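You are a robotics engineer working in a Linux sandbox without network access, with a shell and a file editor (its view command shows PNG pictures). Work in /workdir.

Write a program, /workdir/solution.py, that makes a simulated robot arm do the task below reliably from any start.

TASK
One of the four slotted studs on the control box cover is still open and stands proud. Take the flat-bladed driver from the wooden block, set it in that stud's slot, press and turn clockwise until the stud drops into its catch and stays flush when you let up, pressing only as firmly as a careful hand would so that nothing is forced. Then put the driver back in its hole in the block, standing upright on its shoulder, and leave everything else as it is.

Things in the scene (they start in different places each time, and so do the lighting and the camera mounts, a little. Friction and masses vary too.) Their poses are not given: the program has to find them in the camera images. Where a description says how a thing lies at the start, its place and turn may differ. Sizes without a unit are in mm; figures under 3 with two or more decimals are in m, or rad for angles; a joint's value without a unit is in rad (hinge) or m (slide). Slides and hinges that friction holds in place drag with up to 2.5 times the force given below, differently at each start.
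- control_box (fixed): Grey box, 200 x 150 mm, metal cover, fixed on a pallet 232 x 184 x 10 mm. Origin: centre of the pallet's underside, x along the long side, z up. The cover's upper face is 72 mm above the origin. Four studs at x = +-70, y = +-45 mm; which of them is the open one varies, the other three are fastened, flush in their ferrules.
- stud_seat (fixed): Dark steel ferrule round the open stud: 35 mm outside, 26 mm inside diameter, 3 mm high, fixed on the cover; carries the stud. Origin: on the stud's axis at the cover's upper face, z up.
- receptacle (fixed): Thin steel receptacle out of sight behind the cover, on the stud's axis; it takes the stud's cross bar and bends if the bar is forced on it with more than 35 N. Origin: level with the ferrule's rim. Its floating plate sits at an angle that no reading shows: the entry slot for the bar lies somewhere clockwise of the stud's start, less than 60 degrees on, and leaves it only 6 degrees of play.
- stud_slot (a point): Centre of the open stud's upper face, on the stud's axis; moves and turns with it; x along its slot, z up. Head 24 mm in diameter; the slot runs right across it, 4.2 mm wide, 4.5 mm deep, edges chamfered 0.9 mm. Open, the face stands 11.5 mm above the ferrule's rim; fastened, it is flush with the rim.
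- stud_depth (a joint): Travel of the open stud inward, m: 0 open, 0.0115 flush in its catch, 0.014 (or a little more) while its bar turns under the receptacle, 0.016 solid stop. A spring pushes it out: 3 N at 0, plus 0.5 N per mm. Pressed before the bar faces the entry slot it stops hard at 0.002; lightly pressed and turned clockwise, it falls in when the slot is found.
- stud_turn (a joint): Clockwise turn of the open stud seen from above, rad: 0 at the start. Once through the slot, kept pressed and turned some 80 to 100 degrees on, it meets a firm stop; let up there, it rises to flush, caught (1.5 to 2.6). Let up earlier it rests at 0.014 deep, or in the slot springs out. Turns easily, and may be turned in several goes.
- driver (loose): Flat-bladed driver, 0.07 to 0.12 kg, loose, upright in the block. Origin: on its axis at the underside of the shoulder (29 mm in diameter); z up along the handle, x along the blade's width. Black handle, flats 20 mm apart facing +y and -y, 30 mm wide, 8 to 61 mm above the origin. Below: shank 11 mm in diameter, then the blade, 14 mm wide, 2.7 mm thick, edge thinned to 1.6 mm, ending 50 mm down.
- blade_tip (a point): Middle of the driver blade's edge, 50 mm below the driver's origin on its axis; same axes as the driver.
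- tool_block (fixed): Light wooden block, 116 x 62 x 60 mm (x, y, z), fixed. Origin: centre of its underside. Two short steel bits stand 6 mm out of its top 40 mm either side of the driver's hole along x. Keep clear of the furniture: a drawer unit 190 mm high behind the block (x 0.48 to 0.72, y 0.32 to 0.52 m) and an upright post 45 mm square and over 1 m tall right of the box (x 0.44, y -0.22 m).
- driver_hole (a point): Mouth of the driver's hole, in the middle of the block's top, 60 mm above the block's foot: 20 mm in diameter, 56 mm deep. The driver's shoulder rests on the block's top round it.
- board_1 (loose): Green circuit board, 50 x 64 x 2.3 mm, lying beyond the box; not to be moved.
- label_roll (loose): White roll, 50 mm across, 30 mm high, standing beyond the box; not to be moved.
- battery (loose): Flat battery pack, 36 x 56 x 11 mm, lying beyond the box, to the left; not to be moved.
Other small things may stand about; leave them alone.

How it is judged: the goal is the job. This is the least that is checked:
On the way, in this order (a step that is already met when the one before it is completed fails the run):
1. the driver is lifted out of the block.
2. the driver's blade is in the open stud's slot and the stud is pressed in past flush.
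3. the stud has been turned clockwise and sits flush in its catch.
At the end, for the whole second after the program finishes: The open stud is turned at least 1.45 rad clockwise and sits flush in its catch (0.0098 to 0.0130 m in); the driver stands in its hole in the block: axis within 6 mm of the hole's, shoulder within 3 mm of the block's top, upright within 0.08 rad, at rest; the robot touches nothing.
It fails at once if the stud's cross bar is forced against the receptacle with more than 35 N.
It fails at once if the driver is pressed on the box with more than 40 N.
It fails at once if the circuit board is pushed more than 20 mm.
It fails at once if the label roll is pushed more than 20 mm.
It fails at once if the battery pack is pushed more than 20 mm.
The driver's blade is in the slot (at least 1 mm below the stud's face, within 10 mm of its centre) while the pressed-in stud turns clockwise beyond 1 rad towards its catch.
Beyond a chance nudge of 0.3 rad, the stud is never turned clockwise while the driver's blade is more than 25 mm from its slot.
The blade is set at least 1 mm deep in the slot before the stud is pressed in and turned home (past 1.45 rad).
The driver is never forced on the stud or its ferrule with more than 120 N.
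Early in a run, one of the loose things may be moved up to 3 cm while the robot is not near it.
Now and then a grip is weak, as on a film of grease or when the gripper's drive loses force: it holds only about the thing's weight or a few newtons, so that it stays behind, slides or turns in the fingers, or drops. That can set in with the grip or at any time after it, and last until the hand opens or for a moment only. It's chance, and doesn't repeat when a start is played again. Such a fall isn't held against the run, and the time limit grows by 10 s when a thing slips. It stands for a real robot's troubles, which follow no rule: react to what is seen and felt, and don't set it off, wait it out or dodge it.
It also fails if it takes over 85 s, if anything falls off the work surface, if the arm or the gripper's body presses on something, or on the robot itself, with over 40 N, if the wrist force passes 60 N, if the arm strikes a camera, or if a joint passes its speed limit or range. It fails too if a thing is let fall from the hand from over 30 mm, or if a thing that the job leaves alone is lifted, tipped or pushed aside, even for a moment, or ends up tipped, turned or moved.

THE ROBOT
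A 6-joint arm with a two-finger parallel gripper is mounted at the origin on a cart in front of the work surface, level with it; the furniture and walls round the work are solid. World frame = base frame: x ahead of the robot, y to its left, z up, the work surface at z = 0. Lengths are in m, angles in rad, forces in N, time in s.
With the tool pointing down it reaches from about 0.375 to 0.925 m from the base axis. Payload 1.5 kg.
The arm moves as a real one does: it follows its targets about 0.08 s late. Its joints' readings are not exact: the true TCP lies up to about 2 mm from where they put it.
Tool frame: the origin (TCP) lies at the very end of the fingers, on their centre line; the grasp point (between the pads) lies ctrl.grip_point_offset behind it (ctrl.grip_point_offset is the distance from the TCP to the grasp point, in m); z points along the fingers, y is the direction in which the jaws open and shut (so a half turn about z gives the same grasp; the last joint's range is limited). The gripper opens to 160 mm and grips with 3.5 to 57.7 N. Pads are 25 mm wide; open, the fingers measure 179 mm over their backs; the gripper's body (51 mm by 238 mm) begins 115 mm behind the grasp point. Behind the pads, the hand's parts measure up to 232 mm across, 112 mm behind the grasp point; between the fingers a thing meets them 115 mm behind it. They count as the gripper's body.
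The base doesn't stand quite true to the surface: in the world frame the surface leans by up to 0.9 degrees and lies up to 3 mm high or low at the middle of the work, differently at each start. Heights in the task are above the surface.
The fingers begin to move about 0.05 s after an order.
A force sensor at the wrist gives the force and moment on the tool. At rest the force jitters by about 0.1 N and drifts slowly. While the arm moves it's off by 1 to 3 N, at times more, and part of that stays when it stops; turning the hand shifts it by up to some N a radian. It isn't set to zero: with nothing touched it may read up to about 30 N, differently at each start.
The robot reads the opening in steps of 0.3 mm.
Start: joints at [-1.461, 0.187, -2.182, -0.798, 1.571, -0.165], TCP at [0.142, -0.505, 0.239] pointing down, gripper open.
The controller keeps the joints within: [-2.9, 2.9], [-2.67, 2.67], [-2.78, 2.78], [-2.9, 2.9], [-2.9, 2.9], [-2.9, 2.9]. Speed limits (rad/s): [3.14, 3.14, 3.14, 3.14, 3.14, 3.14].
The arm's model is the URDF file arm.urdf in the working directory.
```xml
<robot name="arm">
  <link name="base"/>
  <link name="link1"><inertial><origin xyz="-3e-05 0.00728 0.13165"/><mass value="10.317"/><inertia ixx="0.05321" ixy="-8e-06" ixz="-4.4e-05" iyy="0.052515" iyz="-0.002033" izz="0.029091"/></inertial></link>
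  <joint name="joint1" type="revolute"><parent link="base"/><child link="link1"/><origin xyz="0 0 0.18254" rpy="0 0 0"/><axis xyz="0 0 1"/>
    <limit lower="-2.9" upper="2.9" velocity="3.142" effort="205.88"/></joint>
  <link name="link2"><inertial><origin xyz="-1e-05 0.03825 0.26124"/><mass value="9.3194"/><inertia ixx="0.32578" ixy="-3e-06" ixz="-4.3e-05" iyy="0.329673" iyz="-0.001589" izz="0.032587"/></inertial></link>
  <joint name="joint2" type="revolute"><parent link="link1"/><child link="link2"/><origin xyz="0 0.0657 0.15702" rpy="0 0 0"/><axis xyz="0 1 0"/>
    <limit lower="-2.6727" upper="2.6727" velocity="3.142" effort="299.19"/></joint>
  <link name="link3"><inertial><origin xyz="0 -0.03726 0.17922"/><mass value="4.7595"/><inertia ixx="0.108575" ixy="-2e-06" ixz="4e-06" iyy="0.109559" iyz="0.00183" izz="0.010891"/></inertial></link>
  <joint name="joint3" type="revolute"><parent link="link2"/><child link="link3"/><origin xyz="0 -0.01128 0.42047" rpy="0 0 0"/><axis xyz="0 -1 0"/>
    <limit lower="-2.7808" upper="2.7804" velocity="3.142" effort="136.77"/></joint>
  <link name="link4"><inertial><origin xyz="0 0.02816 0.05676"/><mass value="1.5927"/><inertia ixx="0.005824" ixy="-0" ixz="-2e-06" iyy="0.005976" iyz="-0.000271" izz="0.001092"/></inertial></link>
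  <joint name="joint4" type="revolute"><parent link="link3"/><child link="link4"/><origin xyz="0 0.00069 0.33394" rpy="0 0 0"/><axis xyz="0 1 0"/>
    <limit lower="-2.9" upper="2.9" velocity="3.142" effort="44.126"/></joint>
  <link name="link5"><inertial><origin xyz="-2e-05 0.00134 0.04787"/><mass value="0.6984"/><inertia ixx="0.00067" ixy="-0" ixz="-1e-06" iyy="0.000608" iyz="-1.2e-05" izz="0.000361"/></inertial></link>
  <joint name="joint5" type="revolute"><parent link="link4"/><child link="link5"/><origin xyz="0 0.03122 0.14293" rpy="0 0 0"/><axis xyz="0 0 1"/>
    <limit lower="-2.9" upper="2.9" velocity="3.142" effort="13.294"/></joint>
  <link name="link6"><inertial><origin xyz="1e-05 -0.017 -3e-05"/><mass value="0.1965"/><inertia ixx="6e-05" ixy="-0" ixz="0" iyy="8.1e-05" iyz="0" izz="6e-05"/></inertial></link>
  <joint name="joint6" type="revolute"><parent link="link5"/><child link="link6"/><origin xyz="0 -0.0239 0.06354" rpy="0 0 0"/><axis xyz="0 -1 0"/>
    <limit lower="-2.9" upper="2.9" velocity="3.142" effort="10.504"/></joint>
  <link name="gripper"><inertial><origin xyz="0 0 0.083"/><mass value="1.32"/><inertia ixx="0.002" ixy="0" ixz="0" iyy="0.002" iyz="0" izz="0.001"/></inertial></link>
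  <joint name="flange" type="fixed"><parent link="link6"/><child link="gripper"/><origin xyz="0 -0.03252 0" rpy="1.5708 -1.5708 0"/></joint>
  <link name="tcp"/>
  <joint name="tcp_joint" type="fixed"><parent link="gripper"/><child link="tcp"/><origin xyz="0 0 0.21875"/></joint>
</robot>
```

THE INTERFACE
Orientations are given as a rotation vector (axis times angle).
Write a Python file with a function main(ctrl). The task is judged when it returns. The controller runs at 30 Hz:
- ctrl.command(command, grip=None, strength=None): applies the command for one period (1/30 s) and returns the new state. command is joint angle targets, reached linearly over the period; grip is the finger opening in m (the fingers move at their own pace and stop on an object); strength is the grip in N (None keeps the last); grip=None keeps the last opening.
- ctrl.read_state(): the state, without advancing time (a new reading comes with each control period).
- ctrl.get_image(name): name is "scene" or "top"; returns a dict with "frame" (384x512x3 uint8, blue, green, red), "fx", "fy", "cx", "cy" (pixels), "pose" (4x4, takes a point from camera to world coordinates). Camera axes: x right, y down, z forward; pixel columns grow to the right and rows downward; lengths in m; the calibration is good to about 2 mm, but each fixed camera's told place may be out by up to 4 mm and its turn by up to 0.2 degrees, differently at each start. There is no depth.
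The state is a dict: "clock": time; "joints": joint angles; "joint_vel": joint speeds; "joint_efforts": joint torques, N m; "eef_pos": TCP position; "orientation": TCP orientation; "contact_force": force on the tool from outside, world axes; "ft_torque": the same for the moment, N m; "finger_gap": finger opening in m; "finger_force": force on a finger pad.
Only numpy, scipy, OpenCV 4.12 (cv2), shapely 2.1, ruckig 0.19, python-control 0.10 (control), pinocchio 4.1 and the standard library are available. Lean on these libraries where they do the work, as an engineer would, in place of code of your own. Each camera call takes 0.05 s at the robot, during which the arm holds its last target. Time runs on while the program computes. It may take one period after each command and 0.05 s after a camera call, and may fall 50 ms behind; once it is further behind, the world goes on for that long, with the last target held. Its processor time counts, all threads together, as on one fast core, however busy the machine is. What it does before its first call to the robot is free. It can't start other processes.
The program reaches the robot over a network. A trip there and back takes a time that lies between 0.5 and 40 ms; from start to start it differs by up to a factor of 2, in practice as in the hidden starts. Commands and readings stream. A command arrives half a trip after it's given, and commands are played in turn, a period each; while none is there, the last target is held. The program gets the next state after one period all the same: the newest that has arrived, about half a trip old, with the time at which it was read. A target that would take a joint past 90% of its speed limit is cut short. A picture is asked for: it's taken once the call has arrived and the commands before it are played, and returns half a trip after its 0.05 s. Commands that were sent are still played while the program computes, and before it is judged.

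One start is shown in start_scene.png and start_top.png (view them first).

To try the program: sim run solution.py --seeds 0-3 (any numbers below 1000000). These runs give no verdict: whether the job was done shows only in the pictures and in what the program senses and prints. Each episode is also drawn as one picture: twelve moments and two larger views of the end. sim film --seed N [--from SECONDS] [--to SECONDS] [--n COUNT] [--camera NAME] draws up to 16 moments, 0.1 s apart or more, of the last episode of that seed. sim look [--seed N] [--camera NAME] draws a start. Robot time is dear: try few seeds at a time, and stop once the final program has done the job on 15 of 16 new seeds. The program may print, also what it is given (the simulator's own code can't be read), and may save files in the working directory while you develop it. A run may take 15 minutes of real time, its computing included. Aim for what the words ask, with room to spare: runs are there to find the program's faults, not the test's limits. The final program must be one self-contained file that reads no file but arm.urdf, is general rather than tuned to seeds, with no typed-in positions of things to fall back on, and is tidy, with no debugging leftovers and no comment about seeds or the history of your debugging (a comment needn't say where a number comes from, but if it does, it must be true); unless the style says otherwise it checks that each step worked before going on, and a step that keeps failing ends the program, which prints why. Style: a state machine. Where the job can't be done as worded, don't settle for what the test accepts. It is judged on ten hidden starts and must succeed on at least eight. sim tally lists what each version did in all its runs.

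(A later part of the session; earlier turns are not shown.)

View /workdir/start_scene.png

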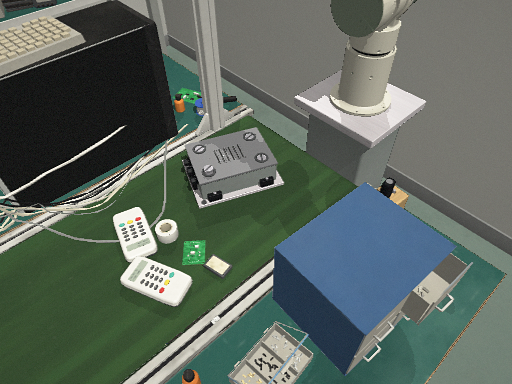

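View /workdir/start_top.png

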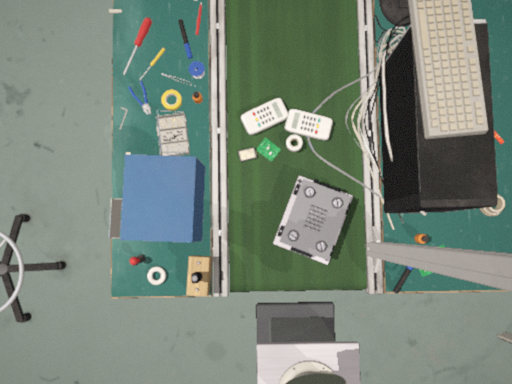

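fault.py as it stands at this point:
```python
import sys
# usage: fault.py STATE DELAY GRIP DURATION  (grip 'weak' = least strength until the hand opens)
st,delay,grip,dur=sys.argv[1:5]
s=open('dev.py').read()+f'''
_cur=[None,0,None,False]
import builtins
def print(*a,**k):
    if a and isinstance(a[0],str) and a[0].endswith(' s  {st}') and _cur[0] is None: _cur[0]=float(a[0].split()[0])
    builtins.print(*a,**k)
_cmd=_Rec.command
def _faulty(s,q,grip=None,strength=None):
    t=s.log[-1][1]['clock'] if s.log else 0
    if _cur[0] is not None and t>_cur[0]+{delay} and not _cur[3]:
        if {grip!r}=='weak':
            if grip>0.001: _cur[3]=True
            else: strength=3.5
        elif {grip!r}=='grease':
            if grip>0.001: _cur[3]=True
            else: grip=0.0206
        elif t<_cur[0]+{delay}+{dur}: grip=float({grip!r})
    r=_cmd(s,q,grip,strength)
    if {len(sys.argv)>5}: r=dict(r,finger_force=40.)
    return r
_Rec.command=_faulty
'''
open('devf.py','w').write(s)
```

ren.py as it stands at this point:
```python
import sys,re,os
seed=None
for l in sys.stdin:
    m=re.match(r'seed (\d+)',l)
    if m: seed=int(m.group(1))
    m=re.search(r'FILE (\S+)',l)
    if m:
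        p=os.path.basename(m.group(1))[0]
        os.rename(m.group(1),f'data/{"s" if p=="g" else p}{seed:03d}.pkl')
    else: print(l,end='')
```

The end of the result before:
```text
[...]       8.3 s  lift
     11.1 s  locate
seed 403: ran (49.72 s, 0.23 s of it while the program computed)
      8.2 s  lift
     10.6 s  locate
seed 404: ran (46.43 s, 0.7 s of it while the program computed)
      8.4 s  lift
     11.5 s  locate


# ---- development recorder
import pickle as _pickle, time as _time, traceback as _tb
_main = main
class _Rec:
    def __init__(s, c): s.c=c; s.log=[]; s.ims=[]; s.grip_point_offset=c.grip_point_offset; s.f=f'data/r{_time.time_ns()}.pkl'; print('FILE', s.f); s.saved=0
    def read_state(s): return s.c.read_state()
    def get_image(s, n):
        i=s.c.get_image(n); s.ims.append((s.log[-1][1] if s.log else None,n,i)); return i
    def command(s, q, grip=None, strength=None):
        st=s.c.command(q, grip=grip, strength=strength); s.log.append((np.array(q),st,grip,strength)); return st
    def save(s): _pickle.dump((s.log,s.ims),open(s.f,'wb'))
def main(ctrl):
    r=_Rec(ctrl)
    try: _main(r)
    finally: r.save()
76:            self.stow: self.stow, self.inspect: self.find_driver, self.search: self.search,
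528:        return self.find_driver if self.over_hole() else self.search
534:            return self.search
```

```bash
cd /workdir && cat > fault2.py <<'E'
import sys,os
os.system(f'python3 fault.py {sys.argv[1]} 0.1 weak 0 spoof')
s=open('devf.py').read()+'''
_touch=Arm.touch
def _numb(a,direction,distance,speed,force,give=False):
    on=_cur[0] is not None and not _cur[3] and abs(direction@unit(a.yaw))>0.9
    r=_touch(a,direction,distance,speed,8.0 if on else force,give)
    if abs(direction@unit(a.yaw))>0.9: builtins.print('           along touch',on,None if r is None else (r*1e3).round(1),a.force.round(2))
    return r
Arm.touch=_numb
'''
open('devf.py','w').write(s)
E
python3 fault2.py locate && sim run devf.py --seeds 404 | python3 ren.py
```

```text
seed 404: ran (59.46 s, 0.21 s of it while the program computed)
  peaks (forces smoothed over 0.04 s; joint_speed as a share of its limit): {'wrist_N': 15.72, 'joint_speed': 0.59}
  printed:
      0.0 s  survey
             open stud at [0.5699 0.1279 0.0847], slot at 3 deg
      3.0 s  grasp
      8.4 s  lift
               along touch False [369.4 321.2  11.8] [-1.44 -0.24  0.55]
               along touch False [362.9 320.8  12.1] [ 1.19  0.08 -0.02]
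     11.8 s  locate
     23.3 s  gauge
               along touch True None [0.93 0.05 0.31]
               along touch True None [-0.9  -0.07  0.05]
             gauge failed: the driver swings in the fingers
     29.7 s  regrip
     32.2 s  withdraw
     33.2 s  insert
     35.3 s  seek_entry
     39.0 s  press
     41.2 s  turn
     45.5 s  let_up
             the stud rests 11.1 mm in, turned by 134 deg
     47.0 s  withdraw
     47.9 s  stow
     54.8 s  release
     56.4 s  inspect
             the driver stands 1.1 mm off centre
    Done: the stud is flush in its catch and the driver stands in its block.
seed 404 drawn, picture: /workdir/pics/film_68_404.png
1 run
```

```bash
cd /workdir && python3 fault2.py lift && sim run devf.py --seeds 403 | python3 ren.py; cat tk2.py
```

```text
seed 403: ran (54.42 s, 0.23 s of it while the program computed)
  peaks (forces smoothed over 0.04 s; joint_speed as a share of its limit): {'wrist_N': 16.5, 'joint_speed': 0.6}
  printed:
      0.0 s  survey
             open stud at [0.4877 0.0592 0.0859], slot at 22 deg
      3.1 s  grasp
      8.2 s  lift
               along touch True None [-3.24 -0.43  1.51]
             lift failed: the driver swings in the fingers
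     10.1 s  regrip
     12.3 s  lift
               along touch False [417.5 338.   17.3] [-1.27 -0.13  0.75]
               along touch False [411.3 337.4  17.6] [ 1.49  0.12 -0.44]
     15.7 s  locate
     26.1 s  gauge
               along touch False [506.5  71.5  80.9] [ 0.86  0.32 -0.19]
     28.1 s  insert
     30.2 s  seek_entry
     34.3 s  press
     36.5 s  turn
     40.7 s  let_up
             the stud rests 11.1 mm in, turned by 139 deg
     42.0 s  withdraw
     42.9 s  stow
     49.7 s  release
     51.2 s  inspect
             the driver stands 0.8 mm off centre
    Done: the stud is flush in its catch and the driver stands in its block.
seed 403 drawn, picture: /workdir/pics/film_69_403.png
1 run
from tk import *
import collections,io,contextlib
rng=np.random.default_rng(0);res=collections.Counter();out=[]
class C2(C):
    z=-1
    def read_state(s):
        r=C.read_state(s);r['finger_force']=40.;r['finger_gap']=s.gap
        if r['eef_pos'][2]<s.z: r['contact_force']=np.array([0,0,4.]);s.z=-1
        return r
for i in range(150):
    c=C2.__new__(C2);c.gap=rng.choice([.02,.03]);C.__init__(c);j=Job(c);a=j.arm
    j.hole=np.array([rng.uniform(.366,.418),rng.uniform(.3,.38),.06]);j.raised=[(rectangle(j.hole,BLOCK_HALF,0),.06)]
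    lv=rng.choice([0,.072]);m=np.array([rng.uniform(.36,.72),rng.uniform(-.12,.28),lv]);h=rng.uniform(-np.pi,np.pi);j.driver=m,h;stage='plan'
    try:
        j.pick_pose=j.plan_pick_up();a.move(*PAST_POST,LOOKOUT,yaw=0.);c.L=[];c.z=j.pick_pose[0][2];stage='pick'
        with contextlib.redirect_stdout(io.StringIO()): j.pick_up()
        stage='upright';j.turn_upright();stage='stow';a.move(j.hole+UP*.012);a.move(j.hole-UP*.05);n=len(c.L)
        a.use_tool(np.zeros(3));a.rise_to(.161);a.move(a.target+UP*.02,pitch=0.);a.move(np.r_[j.hole[:2],.131],yaw=.78*rng.choice([1,-1]))
        tall=9;dr=9;low=9;wr=9
        for k,(q,M) in enumerate(c.L[::2]):
            fp=a.footprint(q);tall=min(tall,fp.distance(POST),fp.distance(COMPUTER))
            P=np.array([M.act(np.array([x*.0255,y,-z])) for x in(-1,1) for y in np.linspace(-.119,.119,9) for z in(.123,.2)]+[a.data.oMi[i].translation-UP*.055 for i in(4,5,6)])
            d=np.linalg.norm(np.maximum(np.maximum([.48,.32,-1]-P,P-[.72,.52,.19]),0),axis=1).min();dr=min(dr,d);low=min(low,P[:,2].min())
            wr=min(wr,np.hypot(*a.data.oMi[4].translation[:2]),np.hypot(*a.data.oMi[5].translation[:2]))
        out.append([*m,h/DEG,j.pick_pose[2]/DEG,tall,dr,low,wr,len(c.L)*DT]);res['ok']+=1
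    except StepFailed as e: res[stage,str(e)]+=1;print(stage,m.round(2),round(h/DEG),e)
print(res);np.set_printoptions(precision=3,suppress=True,linewidth=150);o=np.array(out);print(o.min(0),o.max(0),o.mean(0))
for k in(5,6,7,8):print(o[o[:,k].argsort()[:4]])
```

```bash
cd /workdir && cat tk.py | head -30; cat > tk3.py <<'E'
from tk import *
import collections,io,contextlib
rng=np.random.default_rng(1);res=collections.Counter();tall=[]
class C2(C):
    z=-1
    def read_state(s):
        r=C.read_state(s);r['finger_force']=40.;r['finger_gap']=s.gap
        if r['eef_pos'][2]<s.z: r['contact_force']=np.array([0,0,4.]);s.z=-1
        return r
for i in range(120):
    c=C2.__new__(C2);c.gap=.03;C.__init__(c);j=Job(c);a=j.arm
    j.hole=np.array([rng.uniform(.366,.418),rng.uniform(.3,.38),.06]);j.raised=[(rectangle(j.hole,BLOCK_HALF,0),.06)]
    m=np.array([rng.uniform(.36,.72),rng.uniform(-.12,.28),rng.choice([0,.072])]);h=rng.uniform(-np.pi,np.pi)
    if i==0: m,h=np.array([.499,.134,.072]),-6*DEG
    j.driver=m,h;stage='plan';late=i%2
    try:
        j.pick_pose=j.plan_pick_up();a.move(*PAST_POST,LOOKOUT,yaw=0.);c.z=j.pick_pose[0][2];stage='pick'
        with contextlib.redirect_stdout(io.StringIO()): j.pick_up()
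        if late: j.turn_upright();a.move(j.hole+UP*.012)
        c.L=[];stage='let_go';j.let_go();stage='home'
        a.move(LOOKOUT,*PAST_POST[::-1],j.park,yaw=j.park_yaw,pitch=0.,speed=.55);res['ok']+=1
        tall.append(min(min(a.footprint(q).distance(t) for t in(POST,COMPUTER)) for q,_ in c.L[::2]))
    except StepFailed as e:
        res[stage,late,str(e)]+=1
        if stage!='plan':print(stage,late,m.round(2),round(h/DEG),round(a.yaw/DEG),e)
print(res,np.sort(tall)[:8].round(3))
E
python3 tk3.py
```

```text
from solution import *
import shapely
class C:
    def __init__(s):
        s.m=pin.buildModelFromUrdf('arm.urdf');s.d=s.m.createData();s.q=np.array([-1.4612,0.1871,-2.1897,-0.7919,1.5709,-0.1652]);s.L=[]
    def read_state(s):
        pin.framesForwardKinematics(s.m,s.d,s.q);M=s.d.oMf[s.m.getFrameId('tcp')].copy();s.L.append((s.q,M))
        return dict(clock=0,joints=s.q,eef_pos=M.translation,orientation=pin.log3(M.rotation),contact_force=np.zeros(3),ft_torque=np.zeros(3),finger_gap=.02,finger_force=0)
    def command(s,q,grip=None,strength=None): s.q=q;return s.read_state()
post=shapely.box(.4175,-.2425,.4625,-.1975)
def clr(L):
    return min(shapely.MultiPoint([M.act(np.array([a*.0255,b*.119,-z]))[:2] for a in(-1,1) for b in(-1,1) for z in(.123,.2)]).convex_hull.distance(post) for q,M in L)
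if __name__=='__main__':
  for xy,yaw in(((.42,.38),.7),((.366,.3),-.7),((.39,.33),0)):
    c=C();a=Arm(c);a.move(*PAST_POST,LOOKOUT,np.r_[xy,.17],yaw=yaw,speed=.55)
    Q=np.array([l[0] for l in c.L]);P=np.array([l[1].translation for l in c.L]);print(len(Q)*DT,np.abs(np.diff(Q,axis=0)).max(0)/DT,Q.min(0),clr(c.L),np.hypot(*P[:,:2].T).min(),min(-M.rotation[2,2] for q,M in c.L))
  a.use_tool(tip_tool())
  for xy in((.455,-.103),(.49,-.1),(.46,-.115),(.53,-.12),(.6,-.125),(.42,-.08)):
    c.L=[];a.move(np.r_[xy,.1],yaw=1);a.move(a.target,yaw=-2);Q=np.array([l[0] for l in c.L])
    print(xy,clr(c.L),np.degrees(np.arccos(min(-M.rotation[2,2] for q,M in c.L))),np.abs(np.diff(Q,axis=0)).max(0)/DT);a.move([.39,.33,.14],yaw=0)
pick 1 [0.38 0.21 0.  ] -121 59 a move is beyond the joints' limits
pick 1 [0.4  0.13 0.  ] -43 0 a move is beyond the joints' limits
pick 1 [0.39 0.08 0.07] -103 77 a move is beyond the joints' limits
pick 1 [0.37 0.   0.07] 180 0 a move is beyond the joints' limits
pick 1 [ 0.38 -0.05  0.  ] -111 69 a move is beyond the joints' limits
Counter({'ok': 88, ('plan', 1, 'the driver lies where the hand cannot take it'): 16, ('plan', 0, 'the driver lies where the hand cannot take it'): 10, ('pick', 1, "a move is beyond the joints' limits"): 5, ('plan', 0, 'a pose is out of reach'): 1}) [0.02  0.02  0.025 0.026 0.028 0.028 0.028 0.028]
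```

```bash
cd /workdir && awk 'length>108' solution.py; md5sum solution.py; cat > flt.sh <<'E'
grep -vE "^ +[0-9.]+ s  (survey|grasp|lift|locate|gauge|insert|seek_entry|press|turn|let_up|withdraw|stow|release|inspect)$|printed:|drawn|open stud at"
E
sim run solution.py --seeds 500-504 | tee w1.txt | sh flt.sh
```

```text
4fbe35e50394a19603a5b7957493dddc  solution.py
seed 500: ran (50.39 s, 0.17 s of it while the program computed)
  peaks (forces smoothed over 0.04 s; joint_speed as a share of its limit): {'wrist_N': 15.61, 'joint_speed': 0.59}
             the stud rests 11.1 mm in, turned by 118 deg
             the driver stands 0.3 mm off centre
    Done: the stud is flush in its catch and the driver stands in its block.
seed 501: ran (51.82 s, 0.23 s of it while the program computed)
  peaks (forces smoothed over 0.04 s; joint_speed as a share of its limit): {'wrist_N': 16.79, 'joint_speed': 0.6}
             the stud rests 11.1 mm in, turned by 141 deg
             the driver stands 0.3 mm off centre
    Done: the stud is flush in its catch and the driver stands in its block.
seed 502: ran (50.9 s, 0.24 s of it while the program computed)
  peaks (forces smoothed over 0.04 s; joint_speed as a share of its limit): {'wrist_N': 14.69, 'joint_speed': 0.59}
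             the stud rests 11.1 mm in, turned by 134 deg
             the driver stands 0.8 mm off centre
    Done: the stud is flush in its catch and the driver stands in its block.
seed 503: ran (53.6 s, 0.24 s of it while the program computed)
  peaks (forces smoothed over 0.04 s; joint_speed as a share of its limit): {'wrist_N': 16.45, 'joint_speed': 0.6}
             lift failed: the driver swings in the fingers
     10.3 s  regrip
             the stud rests 11.2 mm in, turned by 112 deg
             the driver stands 0.6 mm off centre
    Done: the stud is flush in its catch and the driver stands in its block.
seed 504: ran (51.13 s, 0.21 s of it while the program computed)
  peaks (forces smoothed over 0.04 s; joint_speed as a share of its limit): {'wrist_N': 15.74, 'joint_speed': 0.59}
             the stud rests 11.1 mm in, turned by 135 deg
             the driver stands 0.1 mm off centre
    Done: the stud is flush in its catch and the driver stands in its block.
5 run
```

```bash
cd /workdir && sim run solution.py --seeds 505-510 | tee w2.txt | sh flt.sh
```

```text
seed 505: ran (53.55 s, 0.19 s of it while the program computed)
  peaks (forces smoothed over 0.04 s; joint_speed as a share of its limit): {'wrist_N': 15.2, 'joint_speed': 0.59}
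             lift failed: the grip has lost its force
      8.6 s  regrip
             the stud rests 11.2 mm in, turned by 127 deg
             the driver stands 0.9 mm off centre
    Done: the stud is flush in its catch and the driver stands in its block.
seed 506: ran (48.31 s, 0.18 s of it while the program computed)
  peaks (forces smoothed over 0.04 s; joint_speed as a share of its limit): {'wrist_N': 17.5, 'joint_speed': 0.6}
             the stud rests 11.2 mm in, turned by 106 deg
             the driver stands 1.0 mm off centre
    Done: the stud is flush in its catch and the driver stands in its block.
seed 507: ran (52.33 s, 0.18 s of it while the program computed)
  peaks (forces smoothed over 0.04 s; joint_speed as a share of its limit): {'wrist_N': 14.44, 'joint_speed': 0.59}
             the stud rests 11.2 mm in, turned by 141 deg
             the driver stands 1.0 mm off centre
    Done: the stud is flush in its catch and the driver stands in its block.
seed 508: ran (53.33 s, 0.2 s of it while the program computed)
  peaks (forces smoothed over 0.04 s; joint_speed as a share of its limit): {'wrist_N': 15.79, 'joint_speed': 0.59}
             lift failed: the grip has lost its force
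      8.3 s  regrip
             the stud rests 11.1 mm in, turned by 134 deg
             the driver stands 0.2 mm off centre
    Done: the stud is flush in its catch and the driver stands in its block.
seed 509: ran (58.31 s, 0.19 s of it while the program computed)
  peaks (forces smoothed over 0.04 s; joint_speed as a share of its limit): {'wrist_N': 16.53, 'joint_speed': 0.59}
             lift failed: the driver swings in the fingers
     10.6 s  regrip
             lift failed: the grip has lost its force
     12.9 s  regrip
             lift failed: the grip has lost its force
     14.8 s  regrip
             the stud rests 11.1 mm in, turned by 117 deg
             the driver stands 1.2 mm off centre
    Done: the stud is flush in its catch and the driver stands in its block.
seed 510: ran (78.62 s, 0.24 s of it while the program computed)
  peaks (forces smoothed over 0.04 s; joint_speed as a share of its limit): {'wrist_N': 16.87, 'joint_speed': 0.6}
             locate failed: the driver has slid down in the fingers
             the stud rests 11.1 mm in, turned by 119 deg
             the driver stands 1.2 mm off centre
    Done: the stud is flush in its catch and the driver stands in its block.
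6 run
```

```bash
cd /workdir && sed -n '/seed 510: ran/,$p' w2.txt; sim film --seed 510 --from 9 --to 39 --n 16 --camera scene
```

```bash
cd /workdir && sim run solution.py --seeds 511-515 | tee w3.txt | sh flt.sh
```

```text
seed 510: ran (78.62 s, 0.24 s of it while the program computed)
  peaks (forces smoothed over 0.04 s; joint_speed as a share of its limit): {'wrist_N': 16.87, 'joint_speed': 0.6}
  printed:
      0.0 s  survey
             open stud at [ 0.5736 -0.011   0.0861], slot at -4 deg
      3.0 s  grasp
      6.8 s  lift
     10.3 s  locate
             locate failed: the driver has slid down in the fingers
     14.2 s  stow
     30.2 s  release
     31.6 s  grasp
     36.6 s  lift
     40.1 s  locate
     51.4 s  gauge
     53.4 s  insert
     55.6 s  seek_entry
     58.3 s  press
     60.5 s  turn
     64.8 s  let_up
             the stud rests 11.1 mm in, turned by 119 deg
     66.3 s  withdraw
     67.2 s  stow
     74.0 s  release
     75.6 s  inspect
             the driver stands 1.2 mm off centre
    Done: the stud is flush in its catch and the driver stands in its block.
seed 505 drawn, picture: /workdir/pics/film_80_505.png
seed 506 drawn, picture: /workdir/pics/film_80_506.png
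seed 507 drawn, picture: /workdir/pics/film_80_507.png
seed 508 drawn, picture: /workdir/pics/film_80_508.png
seed 509 drawn, picture: /workdir/pics/film_80_509.png
seed 510 drawn, picture: /workdir/pics/film_80_510.png
6 run
picture: /workdir/pics/part_10_510.png
```

```text
seed 511: ran (55.83 s, 0.19 s of it while the program computed)
  peaks (forces smoothed over 0.04 s; joint_speed as a share of its limit): {'wrist_N': 14.47, 'joint_speed': 0.6}
             lift failed: the driver swings in the fingers
     10.3 s  regrip
             the stud rests 11.1 mm in, turned by 124 deg
             the driver stands 0.1 mm off centre
    Done: the stud is flush in its catch and the driver stands in its block.
seed 512: ran (50.54 s, 0.18 s of it while the program computed)
  peaks (forces smoothed over 0.04 s; joint_speed as a share of its limit): {'wrist_N': 15.65, 'joint_speed': 0.59}
             the stud rests 11.2 mm in, turned by 131 deg
             the driver stands 0.4 mm off centre
    Done: the stud is flush in its catch and the driver stands in its block.
seed 513: ran (51.78 s, 0.22 s of it while the program computed)
  peaks (forces smoothed over 0.04 s; joint_speed as a share of its limit): {'wrist_N': 15.31, 'joint_speed': 0.59}
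             the stud rests 11.2 mm in, turned by 131 deg
             the driver stands 0.2 mm off centre
    Done: the stud is flush in its catch and the driver stands in its block.
seed 514: ran (53.72 s, 0.19 s of it while the program computed)
  peaks (forces smoothed over 0.04 s; joint_speed as a share of its limit): {'wrist_N': 15.73, 'joint_speed': 0.6}
             lift failed: the grip has lost its force
      8.3 s  regrip
             the stud rests 11.2 mm in, turned by 139 deg
             the driver stands 0.5 mm off centre
    Done: the stud is flush in its catch and the driver stands in its block.
seed 515: ran (50.28 s, 0.2 s of it while the program computed)
  peaks (forces smoothed over 0.04 s; joint_speed as a share of its limit): {'wrist_N': 15.25, 'joint_speed': 0.6}
             the stud rests 11.1 mm in, turned by 134 deg
             the driver stands 0.6 mm off centre
    Done: the stud is flush in its catch and the driver stands in its block.
5 run
```

View /workdir/pics/film_80_510.png

View /workdir/pics/part_10_510.png

```bash
cd /workdir && md5sum solution.py; sim tally | tail -40; python3 - <<'E'
import cv2,glob,numpy as np
T=[]
for s in range(500,516):
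    I=cv2.imread(sorted(glob.glob(f'pics/film_*_{s}.png'))[-1])
    t=cv2.resize(I[760:1010,130:430],None,fx=1.3,fy=1.3,interpolation=cv2.INTER_CUBIC);cv2.putText(t,str(s),(4,20),0,.7,(0,255,255),2);T.append(t)
cv2.imwrite('pics/ends_top.png',np.vstack([np.hstack(T[i:i+4]) for i in range(0,16,4)]))
T=[]
for s in range(500,516):
    I=cv2.imread(sorted(glob.glob(f'pics/film_*_{s}.png'))[-1])
    t=cv2.resize(I[810:1020,810:1110],None,fx=1.4,fy=1.4,interpolation=cv2.INTER_CUBIC);cv2.putText(t,str(s),(4,20),0,.7,(0,255,255),2);T.append(t)
cv2.imwrite('pics/ends_scene.png',np.vstack([np.hstack(T[i:i+4]) for i in range(0,16,4)]))
E
```

View /workdir/pics/ends_scene.png

View /workdir/pics/ends_top.png

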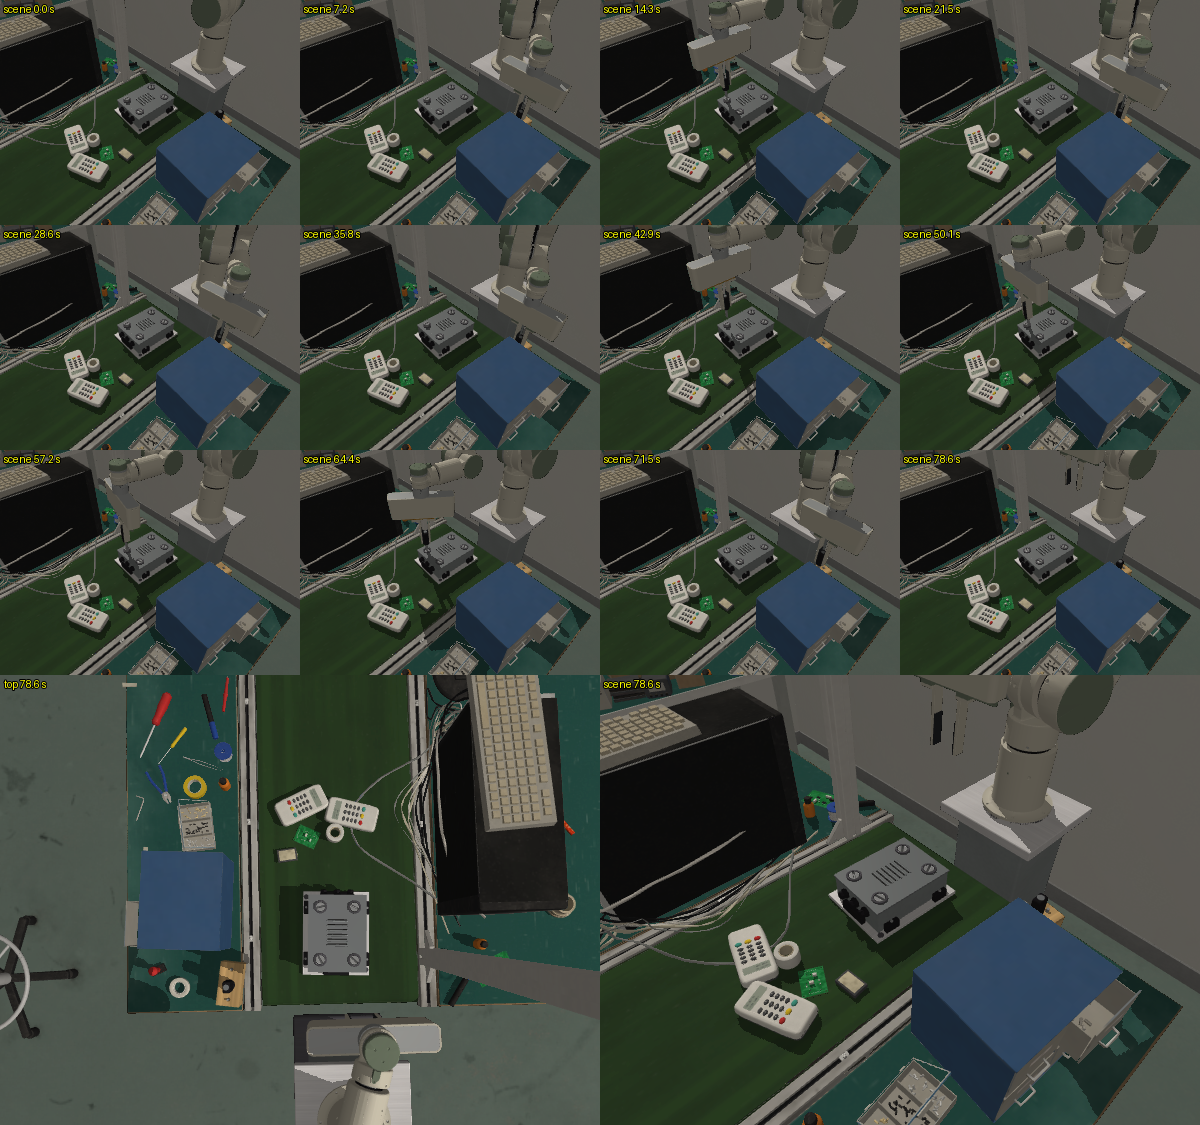

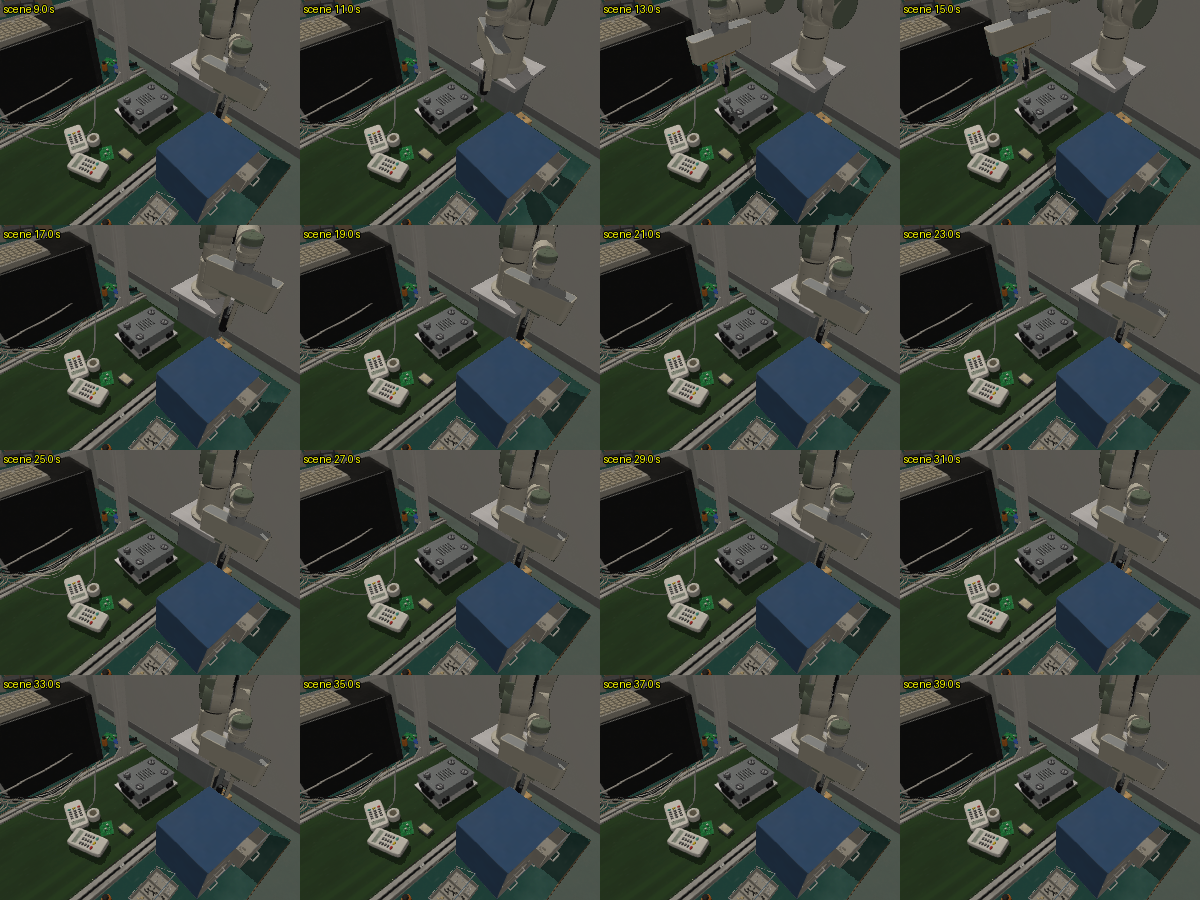

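```text
4fbe35e50394a19603a5b7957493dddc  solution.py
versions 1-13: 39 runs
version 14, devf.py: 1 runs, on seeds 15; peak wrist force 15 N, highest fall 0 mm, largest shift of a thing to be left alone 0 mm
version 15, devf.py: 1 runs, on seeds 16; peak wrist force 16 N, highest fall 31 mm, largest shift of a thing to be left alone 0 mm
version 16, devf.py: 1 runs, on seeds 17; peak wrist force 15 N, highest fall 87 mm, largest shift of a thing to be left alone 0 mm
version 17, devw.py: 1 runs, on seeds 7; peak wrist force 16 N, highest fall 0 mm, largest shift of a thing to be left alone 0 mm
version 18, devw.py: 1 runs, on seeds 7; peak wrist force 17 N, highest fall 0 mm, largest shift of a thing to be left alone 0 mm
version 19, solution.py: 16 runs, on seeds 300-315; peak wrist force 25 N, highest fall 0 mm, largest shift of a thing to be left alone 0 mm
version 20, dev.py: 1 runs, on seeds 313; peak wrist force 25 N, highest fall 0 mm, largest shift of a thing to be left alone 0 mm
version 21, dev.py: 1 runs, on seeds 313; peak wrist force 17 N, highest fall 0 mm, largest shift of a thing to be left alone 0 mm
version 22, solution.py: 5 runs, on seeds 400-404; peak wrist force 16 N, highest fall 6 mm, largest shift of a thing to be left alone 0 mm
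version 23, devf.py: 1 runs, on seeds 404; peak wrist force 16 N, highest fall 0 mm, largest shift of a thing to be left alone 0 mm
version 24, devf.py: 1 runs, on seeds 403; peak wrist force 16 N, highest fall 0 mm, largest shift of a thing to be left alone 0 mm
version 25, solution.py as it stands: 16 runs, on seeds 500-515; peak wrist force 18 N, highest fall 0 mm, largest shift of a thing to be left alone 0 mm
```

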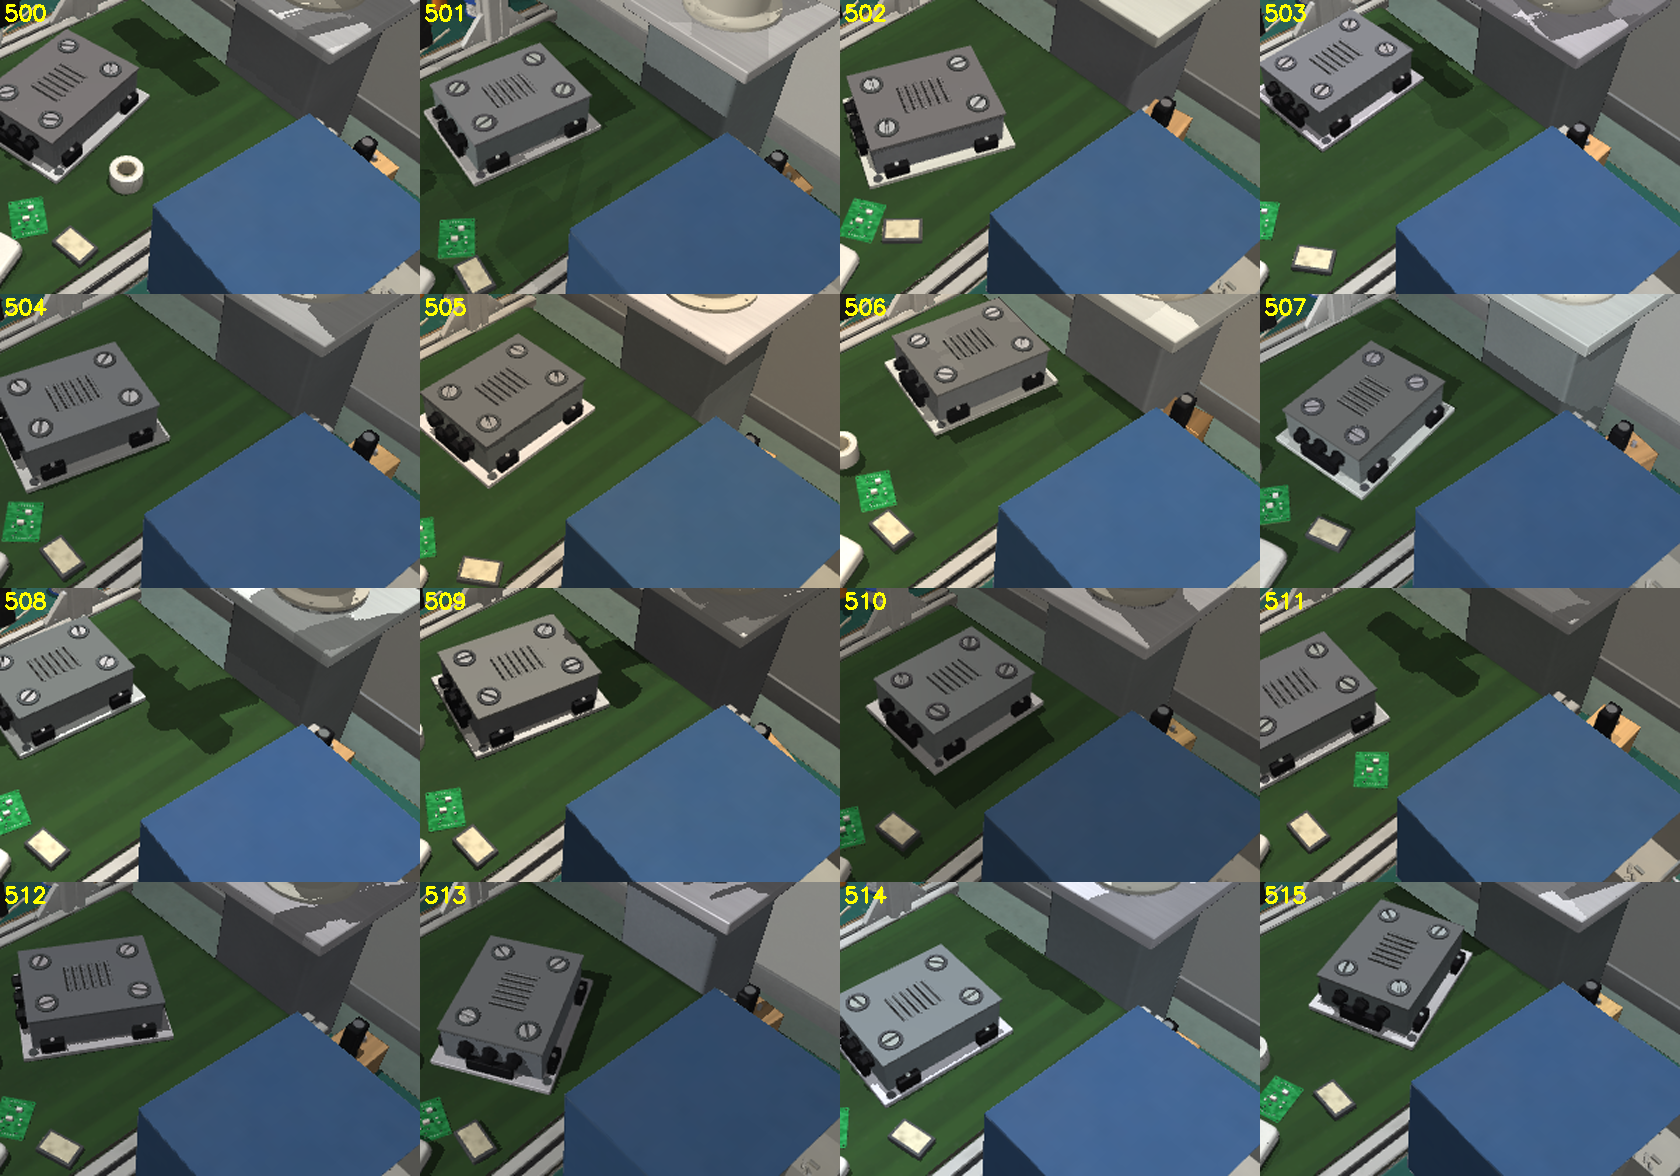

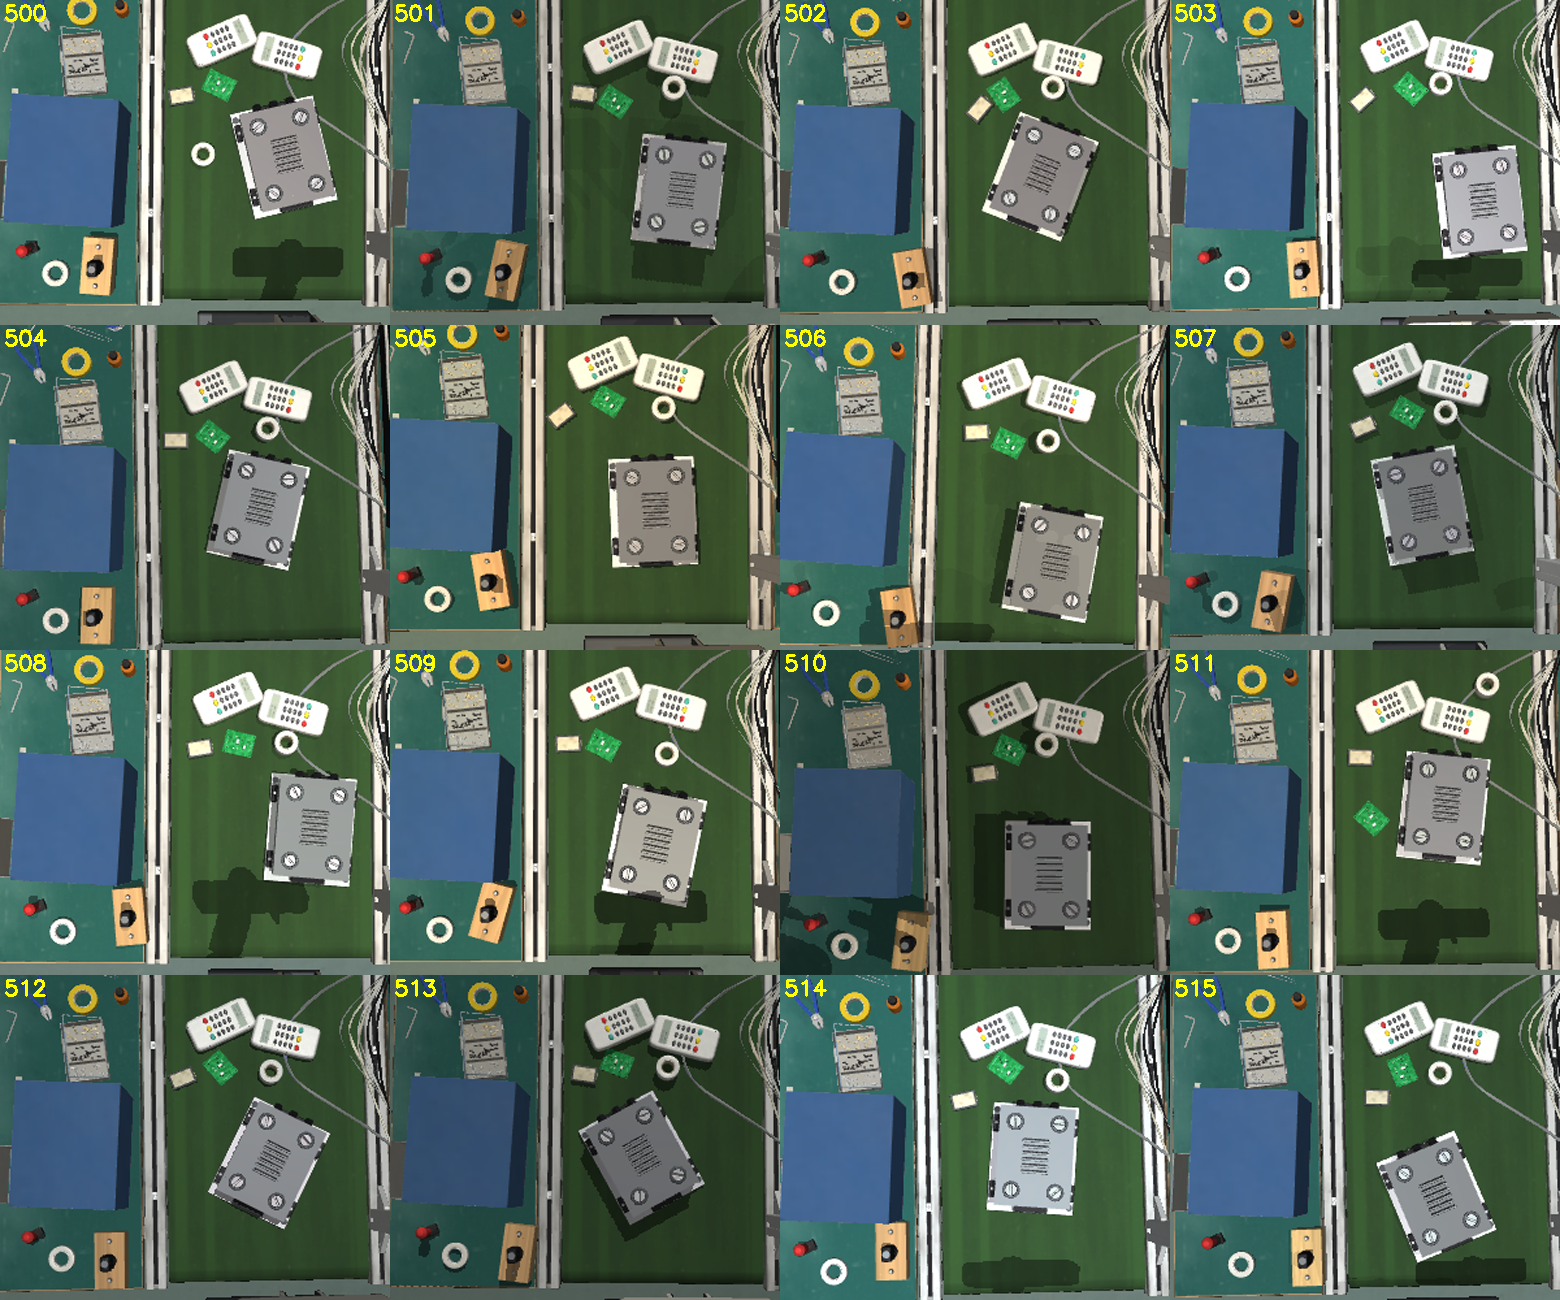

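```bash
cd /workdir && md5sum solution.py && wc -l solution.py && grep -nE "seed|debug|TODO|open\(|pickle|imwrite" solution.py; grep -nE "^import|^from|print\(|\.urdf" solution.py; cat w1.txt w2.txt w3.txt | grep -c "^    Done"; cat w1.txt w2.txt w3.txt | grep -oE "ran \([0-9.]+" | sort | tr '\n' ' '
```

```text
4fbe35e50394a19603a5b7957493dddc  solution.py
1170 solution.py
7:from collections import Counter
8:from itertools import product
10:import cv2
11:import numpy as np
12:import pinocchio as pin
13:import shapely
14:from ruckig import InputParameter, Ruckig, Trajectory
15:from scipy.interpolate import make_interp_spline
16:from scipy.optimize import least_squares
386:        self.model = pin.buildModelFromUrdf("arm.urdf")
449:    def footprint(self, joints):
622:            print(f"{self.arm.state['clock']:5.1f} s  {state.__name__}")
627:                print(f"         {state.__name__} failed: {why}")
630:                    print(f"Giving up: {state.__name__} keeps failing ({why}).")
633:        print("Done: the stud is flush in its catch and the driver stands in its block.")
755:        print(f"         open stud at {self.face.round(4)}, slot at {self.slot / DEG:.0f} deg")
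967:        print(f"         the stud rests {depth / MM:.1f} mm in, turned by {self.stud_turn / DEG:.0f} deg")
1039:        print(f"         the driver stands {np.linalg.norm(standing[0]) / MM:.1f} mm off centre")
1094:        print(f"         the driver lies at {self.driver[0].round(3)}, heading {heading / DEG:.0f} deg")
1118:            gaps += [arm.footprint(joints).distance(thing) for thing in (POST, COMPUTER, DRAWERS)]
1119:            gaps += [arm.footprint(upright).distance(thing) for thing in (POST, COMPUTER)]
16
ran (48.31 ran (50.28 ran (50.39 ran (50.54 ran (50.9 ran (51.13 ran (51.78 ran (51.82 ran (52.33 ran (53.33 ran (53.55 ran (53.6 ran (53.72 ran (55.83 ran (58.31 ran (78.62
```

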